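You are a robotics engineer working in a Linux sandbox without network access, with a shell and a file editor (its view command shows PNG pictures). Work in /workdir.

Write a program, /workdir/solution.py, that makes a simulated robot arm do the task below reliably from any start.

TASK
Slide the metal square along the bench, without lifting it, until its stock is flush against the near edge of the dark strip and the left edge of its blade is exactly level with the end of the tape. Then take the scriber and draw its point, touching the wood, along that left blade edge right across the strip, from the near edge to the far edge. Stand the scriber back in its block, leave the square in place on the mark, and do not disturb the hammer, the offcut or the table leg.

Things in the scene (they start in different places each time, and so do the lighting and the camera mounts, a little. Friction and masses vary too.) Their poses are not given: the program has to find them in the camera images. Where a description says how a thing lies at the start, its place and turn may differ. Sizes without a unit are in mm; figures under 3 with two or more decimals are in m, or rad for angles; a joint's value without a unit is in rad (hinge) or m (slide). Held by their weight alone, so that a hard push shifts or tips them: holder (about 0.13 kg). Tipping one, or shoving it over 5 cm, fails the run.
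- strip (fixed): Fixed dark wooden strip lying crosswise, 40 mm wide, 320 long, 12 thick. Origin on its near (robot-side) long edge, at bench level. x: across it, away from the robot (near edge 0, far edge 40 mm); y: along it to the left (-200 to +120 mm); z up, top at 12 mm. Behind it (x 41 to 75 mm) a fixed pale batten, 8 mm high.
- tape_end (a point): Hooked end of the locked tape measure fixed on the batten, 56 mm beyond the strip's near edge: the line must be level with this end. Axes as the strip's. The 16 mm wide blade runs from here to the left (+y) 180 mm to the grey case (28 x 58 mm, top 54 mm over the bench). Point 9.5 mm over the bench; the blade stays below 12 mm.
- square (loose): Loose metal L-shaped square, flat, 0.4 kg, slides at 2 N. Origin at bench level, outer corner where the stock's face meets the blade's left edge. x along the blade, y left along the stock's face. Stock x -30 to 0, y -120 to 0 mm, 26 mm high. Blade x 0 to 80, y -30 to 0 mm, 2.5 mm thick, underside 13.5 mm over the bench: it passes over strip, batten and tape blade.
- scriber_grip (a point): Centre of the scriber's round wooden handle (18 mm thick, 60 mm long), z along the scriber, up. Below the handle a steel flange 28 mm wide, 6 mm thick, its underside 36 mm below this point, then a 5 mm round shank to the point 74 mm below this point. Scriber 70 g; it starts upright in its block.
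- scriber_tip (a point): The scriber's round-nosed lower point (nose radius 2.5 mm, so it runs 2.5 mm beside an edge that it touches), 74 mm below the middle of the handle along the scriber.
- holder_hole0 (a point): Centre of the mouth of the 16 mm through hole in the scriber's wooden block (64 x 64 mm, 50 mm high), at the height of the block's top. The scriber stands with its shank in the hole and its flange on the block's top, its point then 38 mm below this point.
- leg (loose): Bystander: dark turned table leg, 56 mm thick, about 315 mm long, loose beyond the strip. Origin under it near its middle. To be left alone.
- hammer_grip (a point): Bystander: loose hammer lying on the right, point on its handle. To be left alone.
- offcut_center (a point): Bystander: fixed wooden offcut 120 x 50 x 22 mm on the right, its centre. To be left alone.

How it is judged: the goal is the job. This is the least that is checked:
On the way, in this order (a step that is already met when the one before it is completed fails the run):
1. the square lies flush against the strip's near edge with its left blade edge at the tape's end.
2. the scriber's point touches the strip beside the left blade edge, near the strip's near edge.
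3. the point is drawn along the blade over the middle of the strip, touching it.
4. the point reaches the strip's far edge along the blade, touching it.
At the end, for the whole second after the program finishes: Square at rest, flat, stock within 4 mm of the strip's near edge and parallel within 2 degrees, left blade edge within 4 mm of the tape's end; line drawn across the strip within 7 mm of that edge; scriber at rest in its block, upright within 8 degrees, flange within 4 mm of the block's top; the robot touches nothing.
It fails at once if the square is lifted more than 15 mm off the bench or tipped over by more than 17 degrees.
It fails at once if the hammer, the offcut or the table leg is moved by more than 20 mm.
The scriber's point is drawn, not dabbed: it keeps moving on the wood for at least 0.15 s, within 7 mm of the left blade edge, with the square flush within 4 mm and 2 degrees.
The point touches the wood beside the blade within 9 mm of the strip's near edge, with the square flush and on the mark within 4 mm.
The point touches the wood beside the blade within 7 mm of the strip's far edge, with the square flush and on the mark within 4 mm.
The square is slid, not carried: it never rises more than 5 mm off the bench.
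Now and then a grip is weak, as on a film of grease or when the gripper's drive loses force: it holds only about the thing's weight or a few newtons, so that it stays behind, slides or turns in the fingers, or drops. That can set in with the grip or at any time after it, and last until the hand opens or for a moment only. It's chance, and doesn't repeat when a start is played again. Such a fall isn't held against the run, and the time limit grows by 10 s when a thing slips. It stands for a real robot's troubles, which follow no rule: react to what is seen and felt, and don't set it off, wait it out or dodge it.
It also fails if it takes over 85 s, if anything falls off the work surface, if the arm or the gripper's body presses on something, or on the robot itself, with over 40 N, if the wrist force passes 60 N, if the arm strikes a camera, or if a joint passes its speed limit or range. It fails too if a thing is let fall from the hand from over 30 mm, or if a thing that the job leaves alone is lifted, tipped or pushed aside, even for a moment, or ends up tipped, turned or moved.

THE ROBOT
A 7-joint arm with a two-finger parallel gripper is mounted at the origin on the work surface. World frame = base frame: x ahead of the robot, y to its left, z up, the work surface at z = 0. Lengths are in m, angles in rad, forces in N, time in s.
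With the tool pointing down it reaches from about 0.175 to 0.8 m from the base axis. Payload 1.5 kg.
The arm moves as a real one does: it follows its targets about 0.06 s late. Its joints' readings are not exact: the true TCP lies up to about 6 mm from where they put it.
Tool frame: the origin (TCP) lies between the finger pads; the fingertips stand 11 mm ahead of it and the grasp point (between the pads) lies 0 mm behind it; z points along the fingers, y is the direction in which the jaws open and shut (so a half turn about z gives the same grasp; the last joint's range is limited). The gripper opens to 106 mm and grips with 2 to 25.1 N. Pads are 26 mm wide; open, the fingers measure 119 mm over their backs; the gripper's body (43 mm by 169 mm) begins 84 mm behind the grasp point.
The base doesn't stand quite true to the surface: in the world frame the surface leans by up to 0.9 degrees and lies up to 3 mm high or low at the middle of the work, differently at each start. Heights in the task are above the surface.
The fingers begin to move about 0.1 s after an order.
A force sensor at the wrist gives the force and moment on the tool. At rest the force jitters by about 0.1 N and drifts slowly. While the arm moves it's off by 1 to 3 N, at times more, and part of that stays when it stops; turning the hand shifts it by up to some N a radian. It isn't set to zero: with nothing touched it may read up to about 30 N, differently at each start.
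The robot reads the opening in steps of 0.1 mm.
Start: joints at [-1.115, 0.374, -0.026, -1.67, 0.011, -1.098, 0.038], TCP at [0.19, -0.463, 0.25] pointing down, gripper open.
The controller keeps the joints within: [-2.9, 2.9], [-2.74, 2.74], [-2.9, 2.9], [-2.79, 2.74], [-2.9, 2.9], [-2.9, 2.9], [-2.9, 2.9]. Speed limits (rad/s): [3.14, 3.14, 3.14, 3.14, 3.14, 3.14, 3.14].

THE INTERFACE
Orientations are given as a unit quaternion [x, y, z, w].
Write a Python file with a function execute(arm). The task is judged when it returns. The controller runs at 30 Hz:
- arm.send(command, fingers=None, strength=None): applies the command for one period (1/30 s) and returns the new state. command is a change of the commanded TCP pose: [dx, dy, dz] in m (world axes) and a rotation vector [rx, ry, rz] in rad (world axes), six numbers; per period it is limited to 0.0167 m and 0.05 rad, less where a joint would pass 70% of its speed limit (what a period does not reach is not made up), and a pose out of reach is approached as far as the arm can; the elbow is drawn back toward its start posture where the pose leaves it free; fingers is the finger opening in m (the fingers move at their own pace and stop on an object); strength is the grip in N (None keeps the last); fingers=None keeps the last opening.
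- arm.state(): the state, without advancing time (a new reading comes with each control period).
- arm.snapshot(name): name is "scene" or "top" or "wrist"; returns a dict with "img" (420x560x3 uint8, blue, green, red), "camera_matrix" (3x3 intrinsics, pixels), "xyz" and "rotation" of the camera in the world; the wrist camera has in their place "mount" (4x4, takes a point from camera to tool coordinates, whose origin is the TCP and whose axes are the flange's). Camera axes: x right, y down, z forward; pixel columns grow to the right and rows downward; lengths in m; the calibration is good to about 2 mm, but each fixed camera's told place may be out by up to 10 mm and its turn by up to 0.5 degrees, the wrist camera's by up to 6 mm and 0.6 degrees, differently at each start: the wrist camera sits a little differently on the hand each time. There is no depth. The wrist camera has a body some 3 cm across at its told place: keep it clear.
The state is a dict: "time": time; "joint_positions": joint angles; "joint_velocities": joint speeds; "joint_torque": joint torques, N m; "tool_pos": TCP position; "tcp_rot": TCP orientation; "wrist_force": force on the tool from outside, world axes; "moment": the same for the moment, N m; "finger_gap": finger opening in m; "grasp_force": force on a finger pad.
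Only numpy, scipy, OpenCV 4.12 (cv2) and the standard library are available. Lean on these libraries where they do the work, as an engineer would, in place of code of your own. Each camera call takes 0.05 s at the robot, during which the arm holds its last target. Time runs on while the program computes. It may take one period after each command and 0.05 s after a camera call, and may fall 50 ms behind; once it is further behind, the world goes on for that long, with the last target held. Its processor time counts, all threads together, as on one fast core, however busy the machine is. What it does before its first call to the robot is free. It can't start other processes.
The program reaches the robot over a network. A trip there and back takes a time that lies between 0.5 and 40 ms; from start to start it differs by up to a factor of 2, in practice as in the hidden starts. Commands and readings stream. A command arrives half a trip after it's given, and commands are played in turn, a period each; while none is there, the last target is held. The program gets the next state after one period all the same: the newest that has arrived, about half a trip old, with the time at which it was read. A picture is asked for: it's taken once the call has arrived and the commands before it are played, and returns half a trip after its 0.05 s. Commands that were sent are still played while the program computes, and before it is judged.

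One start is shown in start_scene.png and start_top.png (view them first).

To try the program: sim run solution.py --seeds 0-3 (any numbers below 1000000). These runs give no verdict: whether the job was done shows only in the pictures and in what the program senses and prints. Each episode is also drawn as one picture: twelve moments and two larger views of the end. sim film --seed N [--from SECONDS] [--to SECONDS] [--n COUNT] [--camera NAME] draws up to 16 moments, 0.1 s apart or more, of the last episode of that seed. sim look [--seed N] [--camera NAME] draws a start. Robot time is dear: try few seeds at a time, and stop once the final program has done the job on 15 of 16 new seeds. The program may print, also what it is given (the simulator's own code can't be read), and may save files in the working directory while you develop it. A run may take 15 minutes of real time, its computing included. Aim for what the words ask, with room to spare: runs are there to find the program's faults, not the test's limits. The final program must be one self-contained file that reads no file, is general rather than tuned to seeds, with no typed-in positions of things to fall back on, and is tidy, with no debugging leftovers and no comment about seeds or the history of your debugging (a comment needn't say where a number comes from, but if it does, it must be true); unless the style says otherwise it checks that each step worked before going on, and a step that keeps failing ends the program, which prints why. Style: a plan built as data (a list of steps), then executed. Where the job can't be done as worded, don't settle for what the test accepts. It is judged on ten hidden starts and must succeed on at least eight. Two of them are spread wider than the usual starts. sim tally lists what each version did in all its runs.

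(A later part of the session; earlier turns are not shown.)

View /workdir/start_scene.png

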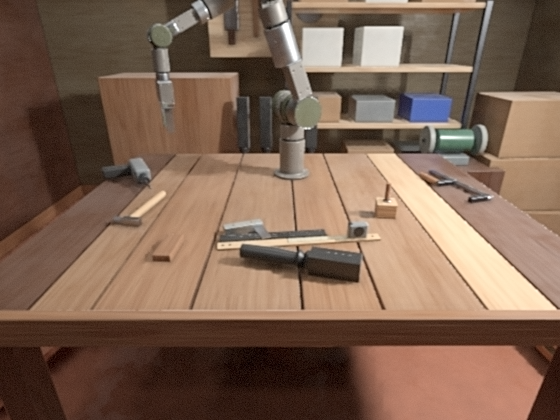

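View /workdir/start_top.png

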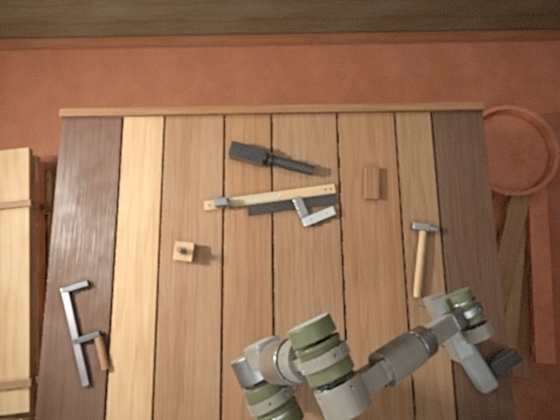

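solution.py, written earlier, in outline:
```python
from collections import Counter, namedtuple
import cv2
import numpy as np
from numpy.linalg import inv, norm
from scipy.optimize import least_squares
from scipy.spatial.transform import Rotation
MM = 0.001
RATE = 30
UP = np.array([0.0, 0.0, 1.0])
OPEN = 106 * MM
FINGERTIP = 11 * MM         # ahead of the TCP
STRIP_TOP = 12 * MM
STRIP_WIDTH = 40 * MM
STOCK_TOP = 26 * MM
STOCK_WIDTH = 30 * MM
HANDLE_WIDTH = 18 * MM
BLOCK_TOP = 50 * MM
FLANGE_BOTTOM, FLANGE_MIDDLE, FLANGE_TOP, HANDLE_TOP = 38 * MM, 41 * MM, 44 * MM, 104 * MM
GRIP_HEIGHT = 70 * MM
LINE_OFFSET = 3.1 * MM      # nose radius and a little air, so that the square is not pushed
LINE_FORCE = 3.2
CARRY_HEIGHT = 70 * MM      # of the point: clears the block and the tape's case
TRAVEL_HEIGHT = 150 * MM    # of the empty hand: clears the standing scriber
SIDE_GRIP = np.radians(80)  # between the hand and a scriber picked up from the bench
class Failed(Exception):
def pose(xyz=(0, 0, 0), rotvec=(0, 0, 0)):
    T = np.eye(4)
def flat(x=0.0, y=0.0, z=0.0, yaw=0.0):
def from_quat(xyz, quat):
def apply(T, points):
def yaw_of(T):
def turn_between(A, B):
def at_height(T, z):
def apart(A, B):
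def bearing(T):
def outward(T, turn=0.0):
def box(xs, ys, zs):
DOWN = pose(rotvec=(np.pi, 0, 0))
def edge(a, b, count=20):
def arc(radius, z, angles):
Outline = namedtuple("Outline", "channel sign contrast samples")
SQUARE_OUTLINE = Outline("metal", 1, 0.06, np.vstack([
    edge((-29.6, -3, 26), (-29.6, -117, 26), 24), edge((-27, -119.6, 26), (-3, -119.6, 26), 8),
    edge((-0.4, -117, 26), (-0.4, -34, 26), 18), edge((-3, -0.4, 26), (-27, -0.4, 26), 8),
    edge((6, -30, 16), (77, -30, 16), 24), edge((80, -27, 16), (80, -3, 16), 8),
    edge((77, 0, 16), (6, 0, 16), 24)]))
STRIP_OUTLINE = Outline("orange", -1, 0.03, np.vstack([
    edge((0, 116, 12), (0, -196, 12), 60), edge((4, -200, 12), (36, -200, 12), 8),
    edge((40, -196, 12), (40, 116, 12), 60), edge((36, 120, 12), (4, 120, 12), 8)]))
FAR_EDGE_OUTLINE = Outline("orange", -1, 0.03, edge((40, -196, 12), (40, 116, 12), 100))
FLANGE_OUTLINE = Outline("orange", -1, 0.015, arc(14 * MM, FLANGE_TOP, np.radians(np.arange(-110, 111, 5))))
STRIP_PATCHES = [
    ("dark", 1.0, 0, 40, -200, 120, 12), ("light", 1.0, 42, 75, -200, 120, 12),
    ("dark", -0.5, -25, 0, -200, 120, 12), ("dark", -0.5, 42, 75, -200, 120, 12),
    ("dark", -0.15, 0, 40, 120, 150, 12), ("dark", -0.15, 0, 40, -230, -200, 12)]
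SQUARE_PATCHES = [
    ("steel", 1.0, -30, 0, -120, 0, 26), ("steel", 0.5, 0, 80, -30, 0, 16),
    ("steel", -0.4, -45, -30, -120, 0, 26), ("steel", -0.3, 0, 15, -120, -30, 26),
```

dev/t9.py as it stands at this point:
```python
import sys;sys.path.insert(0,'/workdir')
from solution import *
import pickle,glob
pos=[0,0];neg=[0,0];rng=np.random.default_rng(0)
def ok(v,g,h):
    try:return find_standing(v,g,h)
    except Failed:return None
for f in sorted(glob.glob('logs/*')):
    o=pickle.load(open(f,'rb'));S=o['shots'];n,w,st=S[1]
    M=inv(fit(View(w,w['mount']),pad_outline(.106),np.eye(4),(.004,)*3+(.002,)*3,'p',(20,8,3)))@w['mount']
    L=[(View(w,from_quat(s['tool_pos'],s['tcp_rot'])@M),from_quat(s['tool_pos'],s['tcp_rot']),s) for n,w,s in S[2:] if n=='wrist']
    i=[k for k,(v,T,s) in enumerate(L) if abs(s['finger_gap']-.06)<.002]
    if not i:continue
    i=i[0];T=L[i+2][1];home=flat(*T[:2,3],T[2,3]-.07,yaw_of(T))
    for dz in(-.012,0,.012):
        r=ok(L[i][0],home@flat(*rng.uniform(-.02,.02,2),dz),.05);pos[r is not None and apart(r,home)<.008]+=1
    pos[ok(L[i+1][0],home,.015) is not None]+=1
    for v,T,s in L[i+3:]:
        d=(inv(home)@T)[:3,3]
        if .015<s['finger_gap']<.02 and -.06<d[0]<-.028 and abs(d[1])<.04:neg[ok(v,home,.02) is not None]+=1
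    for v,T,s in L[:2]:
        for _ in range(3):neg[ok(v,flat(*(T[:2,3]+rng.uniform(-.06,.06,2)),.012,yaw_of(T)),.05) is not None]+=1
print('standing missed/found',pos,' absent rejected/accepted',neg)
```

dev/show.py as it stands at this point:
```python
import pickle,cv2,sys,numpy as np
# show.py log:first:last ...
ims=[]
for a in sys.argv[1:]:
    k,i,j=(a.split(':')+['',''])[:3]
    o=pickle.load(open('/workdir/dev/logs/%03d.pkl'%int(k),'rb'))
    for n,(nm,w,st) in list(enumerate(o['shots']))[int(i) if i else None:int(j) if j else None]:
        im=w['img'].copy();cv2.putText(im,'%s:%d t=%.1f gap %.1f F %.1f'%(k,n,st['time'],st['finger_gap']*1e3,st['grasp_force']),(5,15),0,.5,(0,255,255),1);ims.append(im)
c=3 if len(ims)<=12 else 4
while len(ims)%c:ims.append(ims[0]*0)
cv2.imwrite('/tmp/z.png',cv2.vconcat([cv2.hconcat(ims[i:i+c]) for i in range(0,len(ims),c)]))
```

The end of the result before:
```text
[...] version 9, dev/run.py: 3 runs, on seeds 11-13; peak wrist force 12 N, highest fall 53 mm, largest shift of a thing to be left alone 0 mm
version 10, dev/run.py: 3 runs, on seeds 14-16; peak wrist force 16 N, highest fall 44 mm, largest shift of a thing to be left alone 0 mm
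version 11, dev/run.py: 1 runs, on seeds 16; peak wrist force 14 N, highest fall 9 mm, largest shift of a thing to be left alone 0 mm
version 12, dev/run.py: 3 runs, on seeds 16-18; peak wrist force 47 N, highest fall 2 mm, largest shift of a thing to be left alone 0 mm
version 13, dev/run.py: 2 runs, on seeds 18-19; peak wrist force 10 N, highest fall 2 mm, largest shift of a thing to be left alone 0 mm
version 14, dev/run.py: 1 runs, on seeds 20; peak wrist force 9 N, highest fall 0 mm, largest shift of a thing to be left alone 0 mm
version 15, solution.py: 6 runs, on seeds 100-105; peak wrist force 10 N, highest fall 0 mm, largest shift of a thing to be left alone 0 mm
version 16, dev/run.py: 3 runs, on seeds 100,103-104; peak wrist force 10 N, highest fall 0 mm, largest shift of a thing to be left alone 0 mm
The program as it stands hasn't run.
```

```bash
cd /workdir/dev; sed -i 's/pos\[r is not None and apart(r,home)<.008\]/pos[int(r is not None and apart(r,home)<.008)]/' t9.py; python3 t9.py
```

```bash
cd /workdir; sim run solution.py --seeds 100,104,207 > dev/f2.txt; grep -v ': done' dev/f2.txt
```

```text
standing missed/found [0, 116]  absent rejected/accepted [172, 19]
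```

```text
seed 100: ran (41.71 s)
  peaks (forces smoothed over 0.04 s; joint_speed as a share of its limit): {'wrist_N': 9.52, 'joint_speed': 0.57}
  printed:
             square: gap 2.4 mm, 0.2 mm off the mark, turned 0.0 deg
             square: gap -0.7 mm, 0.2 mm off the mark, turned 0.1 deg
             square: gap 0.7 mm, 0.2 mm off the mark, turned 0.1 deg
             line: from 1 to 41 mm, pressed with 3.7 N
             square: gap 0.8 mm, 0.3 mm off the mark, turned 0.1 deg
    The job is done.
seed 104: ran (51.06 s)
  peaks (forces smoothed over 0.04 s; joint_speed as a share of its limit): {'wrist_N': 8.8, 'joint_speed': 0.55}
  printed:
             square: gap 2.4 mm, 0.1 mm off the mark, turned -0.0 deg
             square: gap -0.5 mm, 0.0 mm off the mark, turned 0.1 deg
     22.2 s  bring the scriber to the blade: FAILED, the grip has gone weak
             scriber: slid 5 mm and turned 1 deg in the fingers
     29.6 s  confirm the job: FAILED, the line is still to be drawn
             square: gap 0.6 mm, 0.1 mm off the mark, turned 0.1 deg
             line: from 1 to 41 mm, pressed with 3.6 N
             square: gap 0.6 mm, 0.3 mm off the mark, turned 0.2 deg
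    The job is done.
seed 207: ran (43.08 s)
  peaks (forces smoothed over 0.04 s; joint_speed as a share of its limit): {'wrist_N': 7.82, 'joint_speed': 0.53}
  printed:
             square: gap 2.6 mm, 0.6 mm off the mark, turned -0.0 deg
             square: gap -0.6 mm, 0.2 mm off the mark, turned 0.3 deg
     16.5 s  find the scriber: FAILED, the scriber's flange does not match the picture
             square: gap 0.8 mm, 0.2 mm off the mark, turned 0.1 deg
             line: from 1 to 41 mm, pressed with 3.8 N
             square: gap 0.7 mm, 0.5 mm off the mark, turned 0.1 deg
    The job is done.
seed 100 drawn, picture: /workdir/pics/film_47_100.png
seed 104 drawn, picture: /workdir/pics/film_47_104.png
seed 207 drawn, picture: /workdir/pics/film_47_207.png
3 run
```

```bash
cd /workdir/dev; cat > t10.py <<'E'
import sys;sys.path.insert(0,'/workdir')
from solution import *
import pickle,glob
rng=np.random.default_rng(0);tiles=[];cnt=Counter()
def ok(v,g,h):
    try:return find_standing(v,g,h)
    except Failed:return None
def tile(w,v,r,tag):
    im=w['img'].copy()
    for p in v.project(apply(r,FLANGE_OUTLINE.samples[:,:3])):cv2.circle(im,tuple(int(a) for a in p),1,(0,0,255),-1)
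    im=cv2.resize(im,(336,252));cv2.putText(im,tag,(5,15),0,.5,(255,0,0),1);tiles.append(im)
for f in sorted(glob.glob('logs/*')):
    o=pickle.load(open(f,'rb'));S=o['shots'];n,w,st=S[1]
    M=inv(fit(View(w,w['mount']),pad_outline(.106),np.eye(4),(.004,)*3+(.002,)*3,'p',(20,8,3)))@w['mount']
    L=[(View(w,from_quat(s['tool_pos'],s['tcp_rot'])@M),from_quat(s['tool_pos'],s['tcp_rot']),s,w) for n,w,s in S[2:] if n=='wrist']
    i=[k for k,(v,T,s,w) in enumerate(L) if abs(s['finger_gap']-.06)<.002]
    if not i:continue
    i=i[0];T=L[i+2][1];home=flat(*T[:2,3],T[2,3]-.07,yaw_of(T))
    for v,T,s,w in L[i+3:]:
        d=(inv(home)@T)[:3,3]
        if .015<s['finger_gap']<.02 and -.06<d[0]<-.028 and abs(d[1])<.04:
            r=ok(v,home,.02);cnt['hole',r is not None]+=1
            if r is not None:tile(w,v,r,'hole')
    for v,T,s,w in L[:2]:
        for _ in range(3):
            r=ok(v,flat(*(T[:2,3]+rng.uniform(-.06,.06,2)),.012,yaw_of(T)),.05);cnt['else',r is not None]+=1
            if r is not None:tile(w,v,r,'else')
print(cnt)
tiles=tiles[:20]
while len(tiles)%5:tiles.append(tiles[0]*0)
cv2.imwrite('/tmp/z.png',np.vstack([np.hstack(tiles[i:i+5]) for i in range(0,len(tiles),5)]))
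E
python3 t10.py
```

View /tmp/z.png

```text
Counter({('else', False): 160, ('hole', False): 17, ('else', True): 14})
```

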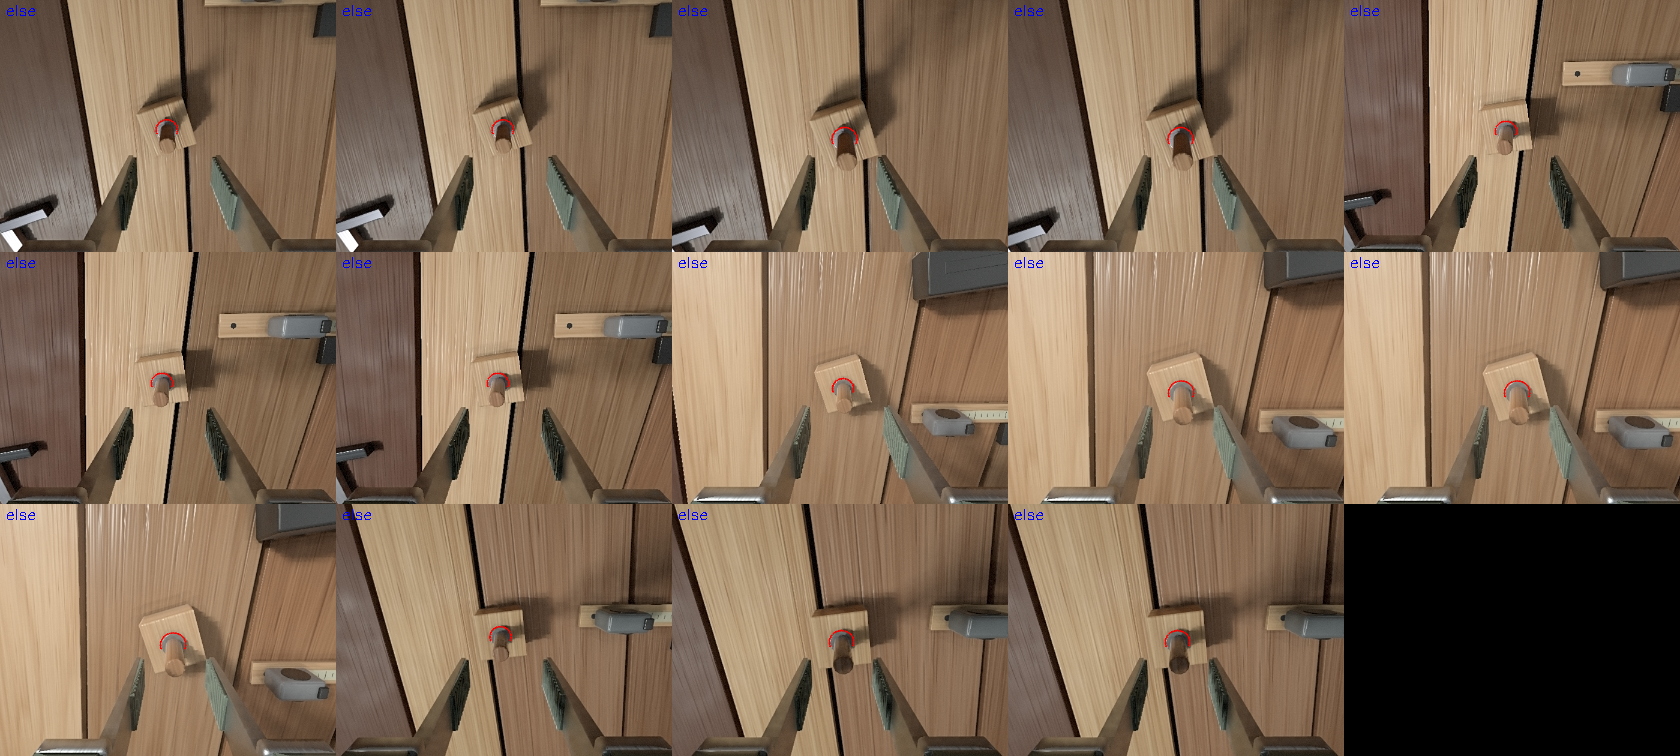

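```bash
cd /workdir; sim run solution.py --seeds 300-305 > dev/f3.txt; grep -v ': done' dev/f3.txt
```

```text
seed 300: ran (40.28 s)
  peaks (forces smoothed over 0.04 s; joint_speed as a share of its limit): {'wrist_N': 8.61, 'joint_speed': 0.57}
  printed:
             square: gap 1.8 mm, 0.3 mm off the mark, turned 0.0 deg
             square: gap -0.2 mm, 0.1 mm off the mark, turned -0.0 deg
             square: gap 0.9 mm, 0.3 mm off the mark, turned -0.1 deg
             line: from 1 to 40 mm, pressed with 4.1 N
             square: gap 0.6 mm, 0.5 mm off the mark, turned -0.1 deg
    The job is done.
seed 301: ran (44.13 s)
  peaks (forces smoothed over 0.04 s; joint_speed as a share of its limit): {'wrist_N': 8.15, 'joint_speed': 0.5}
  printed:
             square: gap 2.9 mm, 2.7 mm off the mark, turned 0.0 deg
             square: gap 0.6 mm, 0.6 mm off the mark, turned 0.1 deg
             square: gap -0.6 mm, 0.2 mm off the mark, turned 0.2 deg
             square: gap 0.6 mm, 0.2 mm off the mark, turned 0.3 deg
             line: from 1 to 42 mm, pressed with 4.1 N
             square: gap 0.9 mm, 0.3 mm off the mark, turned 0.4 deg
    The job is done.
seed 302: ran (42.02 s)
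  peaks (forces smoothed over 0.04 s; joint_speed as a share of its limit): {'wrist_N': 8.51, 'joint_speed': 0.61}
  printed:
             square: gap 2.2 mm, -0.7 mm off the mark, turned 0.1 deg
             square: gap 1.3 mm, 1.0 mm off the mark, turned -0.1 deg
             square: gap 2.7 mm, -0.1 mm off the mark, turned 0.0 deg
             square: gap -0.2 mm, -0.6 mm off the mark, turned -0.0 deg
             square: gap 0.5 mm, -0.5 mm off the mark, turned -0.0 deg
             line: from 1 to 40 mm, pressed with 3.9 N
             square: gap 0.5 mm, -0.4 mm off the mark, turned -0.1 deg
    The job is done.
seed 303: ran (42.46 s)
  peaks (forces smoothed over 0.04 s; joint_speed as a share of its limit): {'wrist_N': 8.51, 'joint_speed': 0.54}
  printed:
             square: gap 2.1 mm, 1.7 mm off the mark, turned 0.2 deg
             square: gap 2.3 mm, 0.4 mm off the mark, turned -0.0 deg
             square: gap -0.7 mm, -0.5 mm off the mark, turned 0.2 deg
             square: gap 0.7 mm, -0.5 mm off the mark, turned 0.1 deg
             line: from 1 to 41 mm, pressed with 4.1 N
             square: gap 0.8 mm, -0.1 mm off the mark, turned -0.0 deg
    The job is done.
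seed 304: ran (45.06 s)
  peaks (forces smoothed over 0.04 s; joint_speed as a share of its limit): {'wrist_N': 8.22, 'joint_speed': 0.57}
  printed:
             square: gap 2.1 mm, 1.4 mm off the mark, turned 0.2 deg
             square: gap 1.4 mm, 1.0 mm off the mark, turned -0.1 deg
             square: gap 3.6 mm, -1.5 mm off the mark, turned 0.0 deg
             square: gap 1.3 mm, 1.0 mm off the mark, turned 0.0 deg
     13.0 s  slide the square: FAILED, the square does not settle on the mark
             square: gap 1.6 mm, 0.6 mm off the mark, turned 0.0 deg
             square: gap -0.3 mm, 0.7 mm off the mark, turned 0.1 deg
             square: gap 0.6 mm, 0.8 mm off the mark, turned 0.2 deg
             line: from 1 to 42 mm, pressed with 4.1 N
             square: gap 0.4 mm, 0.9 mm off the mark, turned 0.2 deg
    The job is done.
seed 305: ran (40.25 s)
  peaks (forces smoothed over 0.04 s; joint_speed as a share of its limit): {'wrist_N': 8.24, 'joint_speed': 0.49}
  printed:
             square: gap 2.6 mm, 1.7 mm off the mark, turned 0.1 deg
             square: gap 2.4 mm, 0.4 mm off the mark, turned 0.1 deg
             square: gap -0.1 mm, 0.7 mm off the mark, turned 0.0 deg
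             square: gap 0.8 mm, 0.8 mm off the mark, turned 0.1 deg
             line: from 1 to 41 mm, pressed with 3.9 N
             square: gap 0.7 mm, 0.9 mm off the mark, turned 0.2 deg
    The job is done.
seed 300 drawn, picture: /workdir/pics/film_53_300.png
seed 301 drawn, picture: /workdir/pics/film_53_301.png
seed 302 drawn, picture: /workdir/pics/film_53_302.png
seed 303 drawn, picture: /workdir/pics/film_53_303.png
seed 304 drawn, picture: /workdir/pics/film_53_304.png
seed 305 drawn, picture: /workdir/pics/film_53_305.png
6 run
```

View /workdir/pics/film_53_304.png

```bash
cd /workdir; sim run solution.py --seeds 306-310 > dev/f4.txt; grep -v ': done' dev/f4.txt
```

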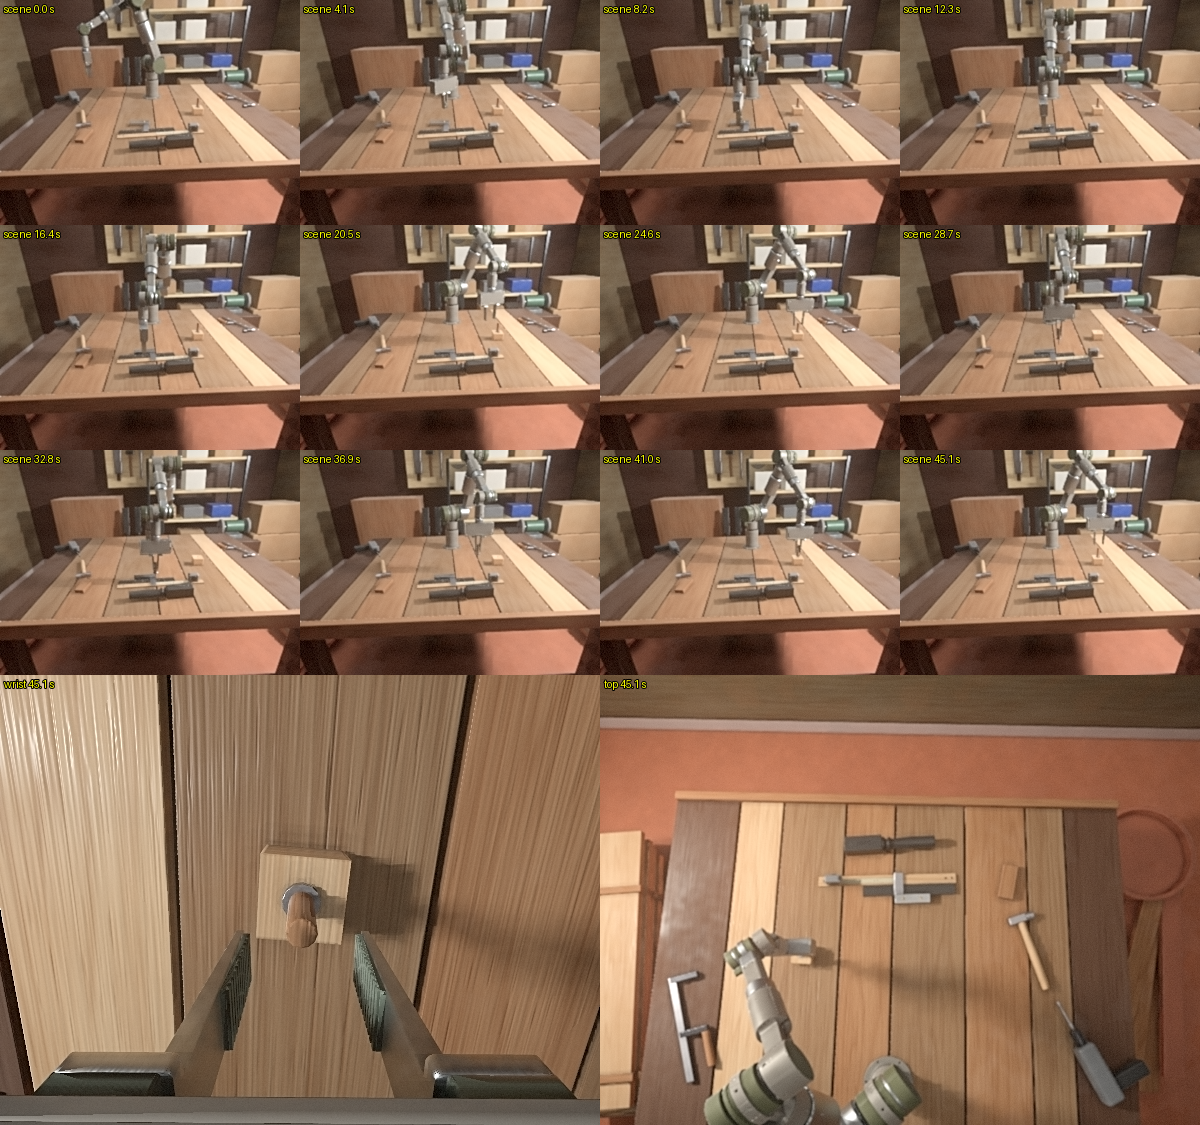

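```text
seed 306: ran (40.97 s)
  peaks (forces smoothed over 0.04 s; joint_speed as a share of its limit): {'wrist_N': 8.41, 'joint_speed': 0.55}
  printed:
             square: gap 2.5 mm, 2.2 mm off the mark, turned 0.1 deg
             square: gap 1.7 mm, 0.6 mm off the mark, turned -0.0 deg
             square: gap 0.0 mm, -0.4 mm off the mark, turned -0.2 deg
             square: gap 1.1 mm, -0.5 mm off the mark, turned 0.1 deg
             line: from 1 to 41 mm, pressed with 3.9 N
             square: gap 1.1 mm, -0.3 mm off the mark, turned 0.1 deg
    The job is done.
seed 307: ran (41.45 s)
  peaks (forces smoothed over 0.04 s; joint_speed as a share of its limit): {'wrist_N': 8.02, 'joint_speed': 0.61}
  printed:
             square: gap 2.2 mm, 1.5 mm off the mark, turned 0.1 deg
             square: gap 1.6 mm, 0.7 mm off the mark, turned -0.0 deg
             square: gap 2.0 mm, -0.3 mm off the mark, turned -0.0 deg
             square: gap -0.4 mm, -0.5 mm off the mark, turned 0.0 deg
             square: gap 0.4 mm, -0.2 mm off the mark, turned 0.1 deg
             line: from 1 to 41 mm, pressed with 3.6 N
             square: gap 0.3 mm, -0.1 mm off the mark, turned 0.1 deg
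    The job is done.
seed 308: ran (68.82 s)
  peaks (forces smoothed over 0.04 s; joint_speed as a share of its limit): {'wrist_N': 8.12, 'joint_speed': 0.51}
  printed:
             square: gap 1.3 mm, -0.0 mm off the mark, turned -0.1 deg
             square: gap 0.1 mm, -0.1 mm off the mark, turned -0.1 deg
     20.9 s  lift the scriber: FAILED, the grip has gone weak
     23.7 s  confirm the job: FAILED, the line is still to be drawn
             square: gap 0.8 mm, 0.0 mm off the mark, turned -0.0 deg
             line: from 1 to 6 mm, pressed with 2.2 N
     34.7 s  draw the line: FAILED, the point did not stay on the wood up to the far edge
     44.7 s  confirm the job: FAILED, the line is still to be drawn
             square: gap 0.9 mm, 0.1 mm off the mark, turned -0.1 deg
             line: from 1 to 41 mm, pressed with 5.2 N
             square: gap 0.6 mm, 0.2 mm off the mark, turned 0.0 deg
    The job is done.
seed 309: ran (39.86 s)
  peaks (forces smoothed over 0.04 s; joint_speed as a share of its limit): {'wrist_N': 8.51, 'joint_speed': 0.56}
  printed:
             square: gap 2.1 mm, -0.2 mm off the mark, turned 0.2 deg
             square: gap -0.1 mm, -0.5 mm off the mark, turned -0.1 deg
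             square: gap 1.1 mm, -0.6 mm off the mark, turned 0.2 deg
             line: from 1 to 41 mm, pressed with 3.9 N
             square: gap 1.0 mm, -0.4 mm off the mark, turned 0.1 deg
    The job is done.
seed 310: ran (40.39 s)
  peaks (forces smoothed over 0.04 s; joint_speed as a share of its limit): {'wrist_N': 8.48, 'joint_speed': 0.56}
  printed:
             square: gap 2.4 mm, 1.2 mm off the mark, turned 0.1 deg
             square: gap 1.5 mm, 0.4 mm off the mark, turned 0.0 deg
             square: gap -0.9 mm, 0.3 mm off the mark, turned 0.2 deg
             square: gap 0.5 mm, 0.2 mm off the mark, turned 0.1 deg
             line: from 1 to 41 mm, pressed with 3.6 N
             square: gap 0.6 mm, 0.3 mm off the mark, turned 0.2 deg
    The job is done.
seed 306 drawn, picture: /workdir/pics/film_58_306.png
seed 307 drawn, picture: /workdir/pics/film_58_307.png
seed 308 drawn, picture: /workdir/pics/film_58_308.png
seed 309 drawn, picture: /workdir/pics/film_58_309.png
seed 310 drawn, picture: /workdir/pics/film_58_310.png
5 run
```

```bash
cd /workdir; sim run solution.py --seeds 311-315 > dev/f5.txt; grep -v ': done' dev/f5.txt; sim tally | tail -4
```

```bash
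cd /workdir; sim film --seed 308 --from 31.5 --to 35 --n 12 --camera wrist
```

```text
seed 311: ran (42.25 s)
  peaks (forces smoothed over 0.04 s; joint_speed as a share of its limit): {'wrist_N': 8.32, 'joint_speed': 0.57}
  printed:
             square: gap 1.9 mm, 1.5 mm off the mark, turned 0.1 deg
             square: gap 1.4 mm, 0.6 mm off the mark, turned -0.1 deg
             square: gap -0.4 mm, 0.4 mm off the mark, turned 0.2 deg
             square: gap 0.8 mm, 0.5 mm off the mark, turned 0.0 deg
             line: from 1 to 41 mm, pressed with 4.3 N
             square: gap 0.7 mm, 0.7 mm off the mark, turned -0.0 deg
    The job is done.
seed 312: ran (41.4 s)
  peaks (forces smoothed over 0.04 s; joint_speed as a share of its limit): {'wrist_N': 8.74, 'joint_speed': 0.61}
  printed:
             square: gap 2.8 mm, -0.0 mm off the mark, turned 0.2 deg
             square: gap -0.6 mm, -0.1 mm off the mark, turned 0.3 deg
             square: gap 0.8 mm, 0.1 mm off the mark, turned 0.1 deg
             line: from 1 to 40 mm, pressed with 3.4 N
             square: gap 0.9 mm, 0.2 mm off the mark, turned 0.1 deg
    The job is done.
seed 313: ran (41.69 s)
  peaks (forces smoothed over 0.04 s; joint_speed as a share of its limit): {'wrist_N': 8.5, 'joint_speed': 0.57}
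  printed:
             square: gap 2.0 mm, 0.1 mm off the mark, turned 0.1 deg
             square: gap -0.2 mm, -0.0 mm off the mark, turned 0.1 deg
             square: gap 0.7 mm, -0.0 mm off the mark, turned 0.1 deg
             line: from 1 to 40 mm, pressed with 3.7 N
             square: gap 0.4 mm, 0.0 mm off the mark, turned 0.1 deg
    The job is done.
seed 314: ran (41.06 s)
  peaks (forces smoothed over 0.04 s; joint_speed as a share of its limit): {'wrist_N': 8.89, 'joint_speed': 0.53}
  printed:
             square: gap 2.2 mm, -0.8 mm off the mark, turned -0.1 deg
             square: gap 1.7 mm, 1.3 mm off the mark, turned -0.0 deg
             square: gap 2.9 mm, -0.4 mm off the mark, turned 0.0 deg
             square: gap 0.1 mm, -0.4 mm off the mark, turned 0.0 deg
             square: gap 1.5 mm, -0.6 mm off the mark, turned 0.2 deg
             line: from 1 to 41 mm, pressed with 3.9 N
             square: gap 1.3 mm, -0.4 mm off the mark, turned 0.2 deg
    The job is done.
seed 315: ran (40.43 s)
  peaks (forces smoothed over 0.04 s; joint_speed as a share of its limit): {'wrist_N': 7.9, 'joint_speed': 0.58}
  printed:
             square: gap 2.0 mm, 1.1 mm off the mark, turned 0.1 deg
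             square: gap 2.2 mm, 0.2 mm off the mark, turned -0.0 deg
             square: gap -0.5 mm, -0.1 mm off the mark, turned 0.1 deg
             square: gap 0.5 mm, -0.2 mm off the mark, turned 0.2 deg
             line: from 1 to 41 mm, pressed with 4.2 N
             square: gap 0.5 mm, -0.0 mm off the mark, turned 0.2 deg
    The job is done.
seed 311 drawn, picture: /workdir/pics/film_63_311.png
seed 312 drawn, picture: /workdir/pics/film_63_312.png
seed 313 drawn, picture: /workdir/pics/film_63_313.png
seed 314 drawn, picture: /workdir/pics/film_63_314.png
seed 315 drawn, picture: /workdir/pics/film_63_315.png
5 run
version 14, dev/run.py: 1 runs, on seeds 20; peak wrist force 9 N, highest fall 0 mm, largest shift of a thing to be left alone 0 mm
version 15, solution.py: 6 runs, on seeds 100-105; peak wrist force 10 N, highest fall 0 mm, largest shift of a thing to be left alone 0 mm
version 16, dev/run.py: 3 runs, on seeds 100,103-104; peak wrist force 10 N, highest fall 0 mm, largest shift of a thing to be left alone 0 mm
version 17, solution.py as it stands: 19 runs, on seeds 100,104,207,300-315; peak wrist force 10 N, highest fall 0 mm, largest shift of a thing to be left alone 0 mm
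```

```text
picture: /workdir/pics/part_2_308.png
```

View /workdir/pics/part_2_308.png

View /workdir/pics/film_58_308.png

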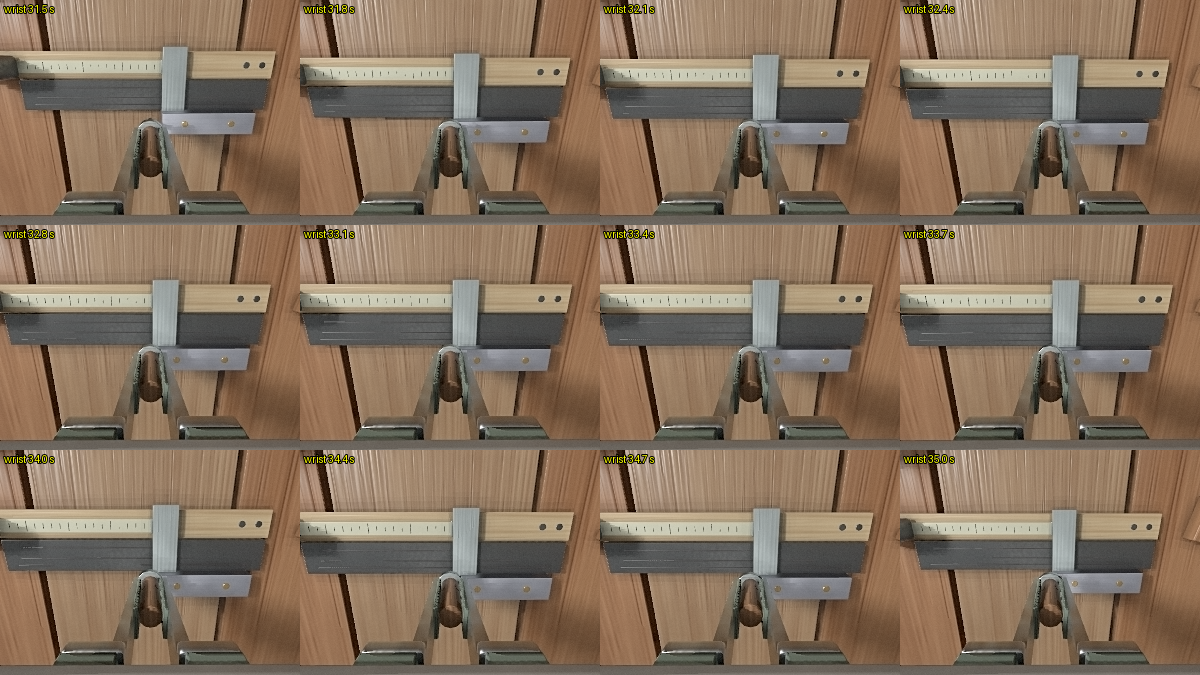

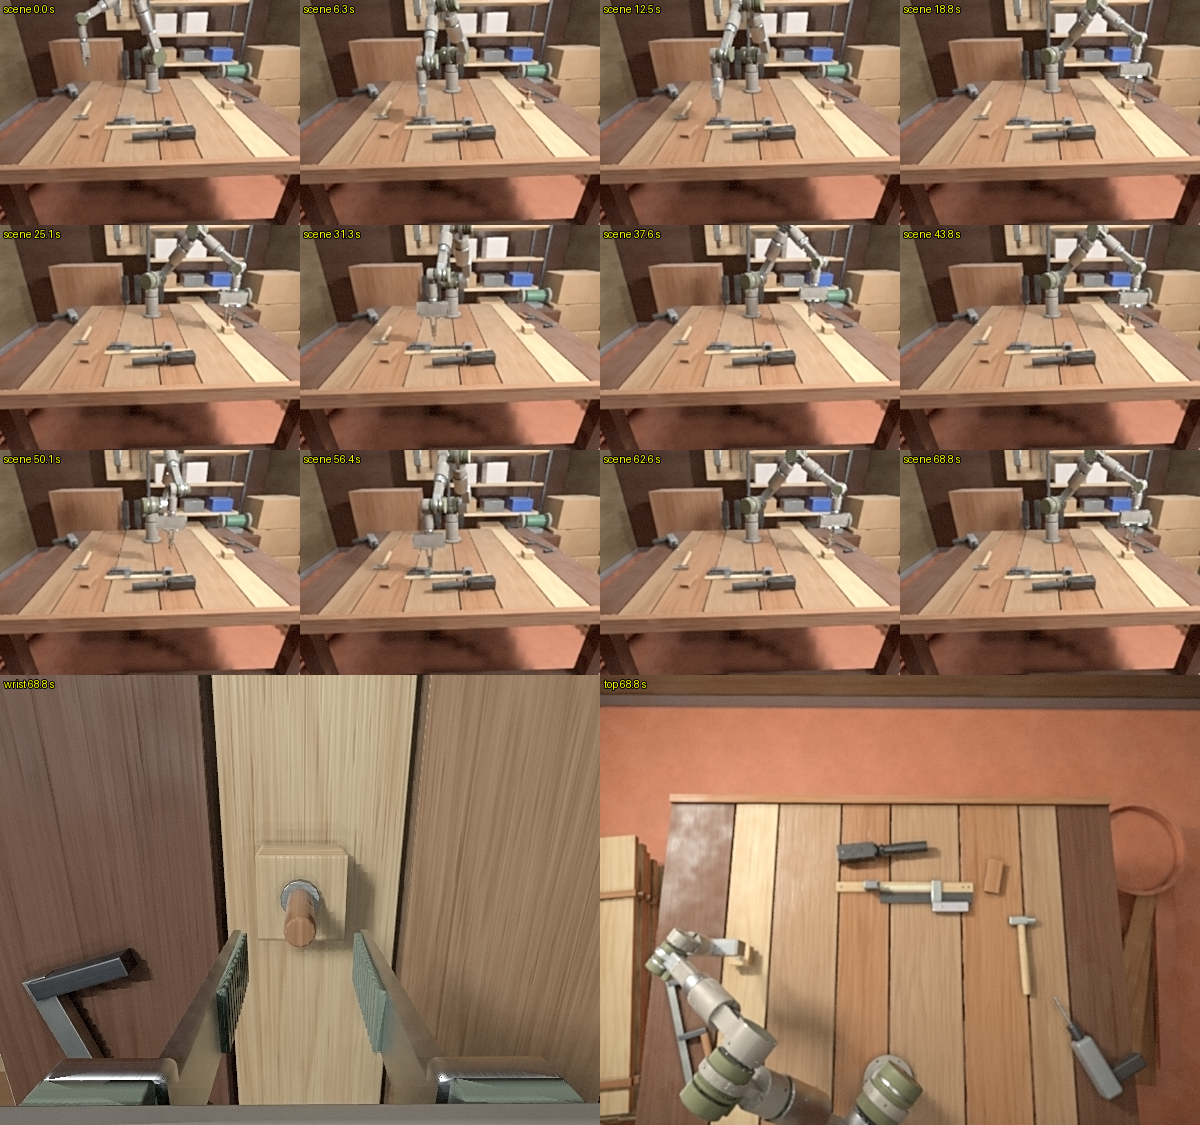

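```bash
cd /workdir; sim tally | head -8; ls -lt --time-style=full-iso dev dev/logs pics | head -150; grep -l "seed 9:" -r /tmp/bash_jobs.*/*/stdout 2>/dev/null | head | while read f; do echo "== $f"; grep -v ': done' $f | head -70; done
```

```text
versions 1-5: 14 runs
version 6, dev/run.py: 3 runs, on seeds 5-7; peak wrist force 11 N, highest fall 0 mm, largest shift of a thing to be left alone 0 mm
version 7, dev/run.py: 2 runs, on seeds 3-4; peak wrist force 9 N, highest fall 0 mm, largest shift of a thing to be left alone 0 mm
version 8, dev/run.py: 3 runs, on seeds 10-12; peak wrist force 9 N, highest fall 0 mm, largest shift of a thing to be left alone 0 mm
version 9, dev/run.py: 3 runs, on seeds 11-13; peak wrist force 12 N, highest fall 53 mm, largest shift of a thing to be left alone 0 mm
version 10, dev/run.py: 3 runs, on seeds 14-16; peak wrist force 16 N, highest fall 44 mm, largest shift of a thing to be left alone 0 mm
version 11, dev/run.py: 1 runs, on seeds 16; peak wrist force 14 N, highest fall 9 mm, largest shift of a thing to be left alone 0 mm
version 12, dev/run.py: 3 runs, on seeds 16-18; peak wrist force 47 N, highest fall 2 mm, largest shift of a thing to be left alone 0 mm
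pics:
total 146436
-rw-r--r-- 1 agent agent 1109731 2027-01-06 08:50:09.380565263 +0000 part_2_308.png
-rw-r--r-- 1 agent agent 1874276 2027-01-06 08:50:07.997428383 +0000 film_63_315.png
-rw-r--r-- 1 agent agent 1833052 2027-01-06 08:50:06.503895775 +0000 film_63_314.png
-rw-r--r-- 1 agent agent 1839246 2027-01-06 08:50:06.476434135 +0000 film_63_313.png
-rw-r--r-- 1 agent agent 1858805 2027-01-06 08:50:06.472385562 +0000 film_63_312.png
-rw-r--r-- 1 agent agent 1804827 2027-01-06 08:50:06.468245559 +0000 film_63_311.png
-rw-r--r-- 1 agent agent 1906100 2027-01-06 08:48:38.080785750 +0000 film_58_310.png
-rw-r--r-- 1 agent agent 1813804 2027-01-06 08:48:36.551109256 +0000 film_58_309.png
-rw-r--r-- 1 agent agent 1847506 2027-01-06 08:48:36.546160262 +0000 film_58_308.png
-rw-r--r-- 1 agent agent 1848798 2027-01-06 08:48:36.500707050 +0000 film_58_307.png
-rw-r--r-- 1 agent agent 1808220 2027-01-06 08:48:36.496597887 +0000 film_58_306.png
-rw-r--r-- 1 agent agent 1824488 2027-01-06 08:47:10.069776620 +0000 film_53_305.png
-rw-r--r-- 1 agent agent 1811740 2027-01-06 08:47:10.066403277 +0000 film_53_304.png
-rw-r--r-- 1 agent agent 1899120 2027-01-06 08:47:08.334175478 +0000 film_53_303.png
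-rw-r--r-- 1 agent agent 1860861 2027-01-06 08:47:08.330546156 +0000 film_53_302.png
-rw-r--r-- 1 agent agent 1852855 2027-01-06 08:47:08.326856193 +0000 film_53_301.png
-rw-r--r-- 1 agent agent 1724262 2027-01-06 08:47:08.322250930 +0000 film_53_300.png
-rw-r--r-- 1 agent agent 1874617 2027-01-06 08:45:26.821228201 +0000 film_47_207.png
-rw-r--r-- 1 agent agent 1792294 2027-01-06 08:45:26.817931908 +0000 film_47_104.png
-rw-r--r-- 1 agent agent 1837263 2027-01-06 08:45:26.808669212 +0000 film_47_100.png
-rw-r--r-- 1 agent agent  319730 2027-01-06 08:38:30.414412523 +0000 look_102.png
-rw-r--r-- 1 agent agent  324660 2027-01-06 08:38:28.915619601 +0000 look_101.png
-rw-r--r-- 1 agent agent  313807 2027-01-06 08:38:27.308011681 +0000 look_100.png
-rw-r--r-- 1 agent agent  309686 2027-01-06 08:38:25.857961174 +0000 look_99.png
-rw-r--r-- 1 agent agent  312050 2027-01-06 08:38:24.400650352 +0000 look_98.png
-rw-r--r-- 1 agent agent  311799 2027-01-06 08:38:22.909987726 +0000 look_97.png
-rw-r--r-- 1 agent agent  308147 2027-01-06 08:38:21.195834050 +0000 look_96.png
-rw-r--r-- 1 agent agent  321889 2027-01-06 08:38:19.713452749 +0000 look_95.png
-rw-r--r-- 1 agent agent  320433 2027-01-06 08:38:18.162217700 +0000 look_94.png
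-rw-r--r-- 1 agent agent  309338 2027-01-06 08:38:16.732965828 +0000 look_93.png
-rw-r--r-- 1 agent agent  314083 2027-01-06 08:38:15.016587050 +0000 look_92.png
-rw-r--r-- 1 agent agent  313401 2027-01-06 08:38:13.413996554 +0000 look_91.png
-rw-r--r-- 1 agent agent  314013 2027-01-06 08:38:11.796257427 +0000 look_90.png
-rw-r--r-- 1 agent agent  315665 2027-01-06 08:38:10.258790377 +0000 look_89.png
-rw-r--r-- 1 agent agent  308178 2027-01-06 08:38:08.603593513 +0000 look_88.png
-rw-r--r-- 1 agent agent  310828 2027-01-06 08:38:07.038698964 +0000 look_87.png
-rw-r--r-- 1 agent agent  316841 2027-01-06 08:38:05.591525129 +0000 look_86.png
-rw-r--r-- 1 agent agent  316942 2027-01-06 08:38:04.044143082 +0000 look_85.png
-rw-r--r-- 1 agent agent  311582 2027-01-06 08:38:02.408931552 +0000 look_84.png
-rw-r--r-- 1 agent agent  318039 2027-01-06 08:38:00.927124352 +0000 look_83.png
-rw-r--r-- 1 agent agent  316403 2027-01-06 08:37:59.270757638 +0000 look_82.png
-rw-r--r-- 1 agent agent  315681 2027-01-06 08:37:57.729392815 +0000 look_81.png
-rw-r--r-- 1 agent agent  316506 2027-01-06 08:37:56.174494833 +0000 look_80.png
-rw-r--r-- 1 agent agent  318107 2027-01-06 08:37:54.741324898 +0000 look_79.png
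-rw-r--r-- 1 agent agent  315908 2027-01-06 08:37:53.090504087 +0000 look_78.png
-rw-r--r-- 1 agent agent  314463 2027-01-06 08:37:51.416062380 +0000 look_77.png
-rw-r--r-- 1 agent agent  312307 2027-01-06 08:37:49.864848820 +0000 look_76.png
-rw-r--r-- 1 agent agent  322522 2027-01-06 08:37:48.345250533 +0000 look_75.png
-rw-r--r-- 1 agent agent  316069 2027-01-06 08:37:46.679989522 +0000 look_74.png
-rw-r--r-- 1 agent agent  314567 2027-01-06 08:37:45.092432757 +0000 look_73.png
-rw-r--r-- 1 agent agent  311074 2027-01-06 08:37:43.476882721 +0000 look_72.png
-rw-r--r-- 1 agent agent  309129 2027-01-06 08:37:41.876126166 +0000 look_71.png
-rw-r--r-- 1 agent agent  311738 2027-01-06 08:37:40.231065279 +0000 look_70.png
-rw-r--r-- 1 agent agent  308354 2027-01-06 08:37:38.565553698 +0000 look_69.png
-rw-r--r-- 1 agent agent  309468 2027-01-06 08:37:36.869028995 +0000 look_68.png
-rw-r--r-- 1 agent agent  309650 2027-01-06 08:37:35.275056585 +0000 look_67.png
-rw-r--r-- 1 agent agent  319629 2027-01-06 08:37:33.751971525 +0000 look_66.png
-rw-r--r-- 1 agent agent  311920 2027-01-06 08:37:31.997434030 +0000 look_65.png
-rw-r--r-- 1 agent agent  305600 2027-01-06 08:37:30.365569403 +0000 look_64.png
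-rw-r--r-- 1 agent agent  311803 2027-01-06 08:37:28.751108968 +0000 look_63.png
-rw-r--r-- 1 agent agent  312348 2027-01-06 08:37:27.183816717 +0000 look_62.png
-rw-r--r-- 1 agent agent  315139 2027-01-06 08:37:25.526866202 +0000 look_61.png
-rw-r--r-- 1 agent agent  316806 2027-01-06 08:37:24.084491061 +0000 look_60.png
-rw-r--r-- 1 agent agent  313305 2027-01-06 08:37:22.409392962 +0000 look_59.png
-rw-r--r-- 1 agent agent  313056 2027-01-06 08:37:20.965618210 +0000 look_58.png
-rw-r--r-- 1 agent agent  314663 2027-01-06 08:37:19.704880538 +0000 look_57.png
-rw-r--r-- 1 agent agent  314651 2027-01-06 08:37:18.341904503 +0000 look_56.png
-rw-r--r-- 1 agent agent  313857 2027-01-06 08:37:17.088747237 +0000 look_55.png
-rw-r--r-- 1 agent agent  313868 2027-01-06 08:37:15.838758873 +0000 look_54.png
-rw-r--r-- 1 agent agent  313486 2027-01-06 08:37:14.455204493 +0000 look_53.png
-rw-r--r-- 1 agent agent  309090 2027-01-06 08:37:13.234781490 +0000 look_52.png
-rw-r--r-- 1 agent agent  317128 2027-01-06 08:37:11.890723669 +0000 look_51.png
-rw-r--r-- 1 agent agent  314574 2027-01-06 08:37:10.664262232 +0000 look_50.png
-rw-r--r-- 1 agent agent  312151 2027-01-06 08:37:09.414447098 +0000 look_49.png
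-rw-r--r-- 1 agent agent  318066 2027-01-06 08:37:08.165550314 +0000 look_48.png
-rw-r--r-- 1 agent agent  316824 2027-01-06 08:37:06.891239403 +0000 look_47.png
-rw-r--r-- 1 agent agent  313269 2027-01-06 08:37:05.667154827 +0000 look_46.png
-rw-r--r-- 1 agent agent  315682 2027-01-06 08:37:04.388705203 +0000 look_45.png
-rw-r--r-- 1 agent agent  314780 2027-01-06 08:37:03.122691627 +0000 look_44.png
-rw-r--r-- 1 agent agent  318218 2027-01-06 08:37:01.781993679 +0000 look_43.png
-rw-r--r-- 1 agent agent 1740669 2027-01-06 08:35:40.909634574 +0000 film_44_104.png
-rw-r--r-- 1 agent agent 1866635 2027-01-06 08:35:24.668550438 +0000 film_43_103.png
-rw-r--r-- 1 agent agent 1742695 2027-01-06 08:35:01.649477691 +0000 film_42_100.png
-rw-r--r-- 1 agent agent 1805805 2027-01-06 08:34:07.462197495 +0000 film_41_105.png
-rw-r--r-- 1 agent agent 1663986 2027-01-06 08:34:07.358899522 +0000 film_41_104.png
-rw-r--r-- 1 agent agent 1656241 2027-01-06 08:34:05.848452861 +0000 film_41_103.png
-rw-r--r-- 1 agent agent 1849980 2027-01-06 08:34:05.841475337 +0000 film_41_102.png
-rw-r--r-- 1 agent agent 1803046 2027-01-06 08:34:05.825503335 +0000 film_41_101.png
-rw-r--r-- 1 agent agent 1808251 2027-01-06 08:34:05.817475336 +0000 film_41_100.png
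-rw-r--r-- 1 agent agent 1801805 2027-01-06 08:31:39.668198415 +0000 film_35_20.png
-rw-r--r-- 1 agent agent 1862632 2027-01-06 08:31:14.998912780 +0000 film_34_19.png
-rw-r--r-- 1 agent agent 1793974 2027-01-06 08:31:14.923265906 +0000 film_34_18.png
-rw-r--r-- 1 agent agent 1249755 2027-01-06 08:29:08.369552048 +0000 part_1_18.png
-rw-r--r-- 1 agent agent 1830980 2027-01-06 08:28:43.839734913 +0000 film_32_18.png
-rw-r--r-- 1 agent agent 1852192 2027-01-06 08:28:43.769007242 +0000 film_32_17.png
-rw-r--r-- 1 agent agent 1745696 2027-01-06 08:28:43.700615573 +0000 film_32_16.png
-rw-r--r-- 1 agent agent 1757723 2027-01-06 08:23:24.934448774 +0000 film_29_16.png
-rw-r--r-- 1 agent agent 1155345 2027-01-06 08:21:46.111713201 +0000 part_0_16.png
-rw-r--r-- 1 agent agent 1827064 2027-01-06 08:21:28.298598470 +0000 film_28_16.png
-rw-r--r-- 1 agent agent 1737254 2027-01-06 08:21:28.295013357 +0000 film_28_15.png
-rw-r--r-- 1 agent agent 1764606 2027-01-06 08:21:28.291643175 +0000 film_28_14.png
-rw-r--r-- 1 agent agent 1802888 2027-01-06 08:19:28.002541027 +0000 film_25_13.png
-rw-r--r-- 1 agent agent 1770852 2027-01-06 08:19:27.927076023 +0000 film_25_12.png
-rw-r--r-- 1 agent agent 1832067 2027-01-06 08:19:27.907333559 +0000 film_25_11.png
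-rw-r--r-- 1 agent agent 1796796 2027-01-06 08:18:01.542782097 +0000 film_22_12.png
-rw-r--r-- 1 agent agent 1881645 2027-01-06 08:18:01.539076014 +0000 film_22_11.png
-rw-r--r-- 1 agent agent 1831972 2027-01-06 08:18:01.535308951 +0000 film_22_10.png
-rw-r--r-- 1 agent agent 1744485 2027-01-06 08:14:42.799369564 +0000 film_19_4.png
-rw-r--r-- 1 agent agent 1862194 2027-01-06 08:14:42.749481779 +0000 film_19_3.png
-rw-r--r-- 1 agent agent 1890206 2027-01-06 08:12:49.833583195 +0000 film_17_7.png
-rw-r--r-- 1 agent agent 1871512 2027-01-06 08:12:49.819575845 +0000 film_17_6.png
-rw-r--r-- 1 agent agent 1861747 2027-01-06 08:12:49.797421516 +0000 film_17_5.png
-rw-r--r-- 1 agent agent 1814350 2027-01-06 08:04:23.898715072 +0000 film_14_9.png
-rw-r--r-- 1 agent agent 1783404 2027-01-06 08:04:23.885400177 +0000 film_14_8.png
-rw-r--r-- 1 agent agent 1859356 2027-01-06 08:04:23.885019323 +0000 film_14_7.png
-rw-r--r-- 1 agent agent 1731122 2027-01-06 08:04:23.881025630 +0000 film_14_6.png
-rw-r--r-- 1 agent agent 1839985 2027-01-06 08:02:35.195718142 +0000 film_10_5.png
-rw-r--r-- 1 agent agent 1845841 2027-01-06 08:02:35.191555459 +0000 film_10_4.png
-rw-r--r-- 1 agent agent 1881132 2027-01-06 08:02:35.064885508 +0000 film_10_3.png
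-rw-r--r-- 1 agent agent 1847759 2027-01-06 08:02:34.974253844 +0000 film_10_2.png
-rw-r--r-- 1 agent agent 1555956 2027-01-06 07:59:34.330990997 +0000 film_6_1.png
-rw-r--r-- 1 agent agent 1860341 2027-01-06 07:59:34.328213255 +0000 film_6_0.png
-rw-r--r-- 1 agent agent 1854875 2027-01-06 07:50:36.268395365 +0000 film_4_3.png
-rw-r--r-- 1 agent agent 1789487 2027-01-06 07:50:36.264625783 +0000 film_4_2.png
-rw-r--r-- 1 agent agent 1669407 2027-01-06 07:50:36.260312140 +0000 film_4_1.png
-rw-r--r-- 1 agent agent  314193 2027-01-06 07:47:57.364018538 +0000 look_42.png
-rw-r--r-- 1 agent agent  312039 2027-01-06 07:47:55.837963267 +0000 look_41.png
-rw-r--r-- 1 agent agent  315160 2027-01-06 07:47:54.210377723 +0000 look_40.png
-rw-r--r-- 1 agent agent  323057 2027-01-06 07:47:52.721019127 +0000 look_39.png
-rw-r--r-- 1 agent agent  306222 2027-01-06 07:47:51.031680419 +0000 look_38.png
-rw-r--r-- 1 agent agent  310491 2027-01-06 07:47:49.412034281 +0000 look_37.png
-rw-r--r-- 1 agent agent  312647 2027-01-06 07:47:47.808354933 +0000 look_36.png
-rw-r--r-- 1 agent agent  314513 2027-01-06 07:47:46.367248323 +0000 look_35.png
-rw-r--r-- 1 agent agent  313235 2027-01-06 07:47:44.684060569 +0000 look_34.png
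-rw-r--r-- 1 agent agent  314026 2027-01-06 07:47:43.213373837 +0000 look_33.png
-rw-r--r-- 1 agent agent  309804 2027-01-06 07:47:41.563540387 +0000 look_32.png
-rw-r--r-- 1 agent agent  316783 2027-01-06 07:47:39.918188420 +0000 look_31.png
-rw-r--r-- 1 agent agent  318820 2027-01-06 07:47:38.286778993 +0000 look_30.png
-rw-r--r-- 1 agent agent  309177 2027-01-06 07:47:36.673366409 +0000 look_29.png
-rw-r--r-- 1 agent agent  311986 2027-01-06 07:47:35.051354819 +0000 look_28.png
-rw-r--r-- 1 agent agent  316374 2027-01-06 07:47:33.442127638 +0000 look_27.png
-rw-r--r-- 1 agent agent  321741 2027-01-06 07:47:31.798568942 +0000 look_26.png
-rw-r--r-- 1 agent agent  317572 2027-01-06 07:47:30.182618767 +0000 look_25.png
-rw-r--r-- 1 agent agent  313466 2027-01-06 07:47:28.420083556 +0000 look_24.png
-rw-r--r-- 1 agent agent  310803 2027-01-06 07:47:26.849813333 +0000 look_23.png
-rw-r--r-- 1 agent agent  309285 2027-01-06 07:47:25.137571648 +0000 look_22.png
-rw-r--r-- 1 agent agent  315685 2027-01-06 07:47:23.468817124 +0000 look_21.png
-rw-r--r-- 1 agent agent  306539 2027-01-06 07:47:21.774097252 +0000 look_20.png
```

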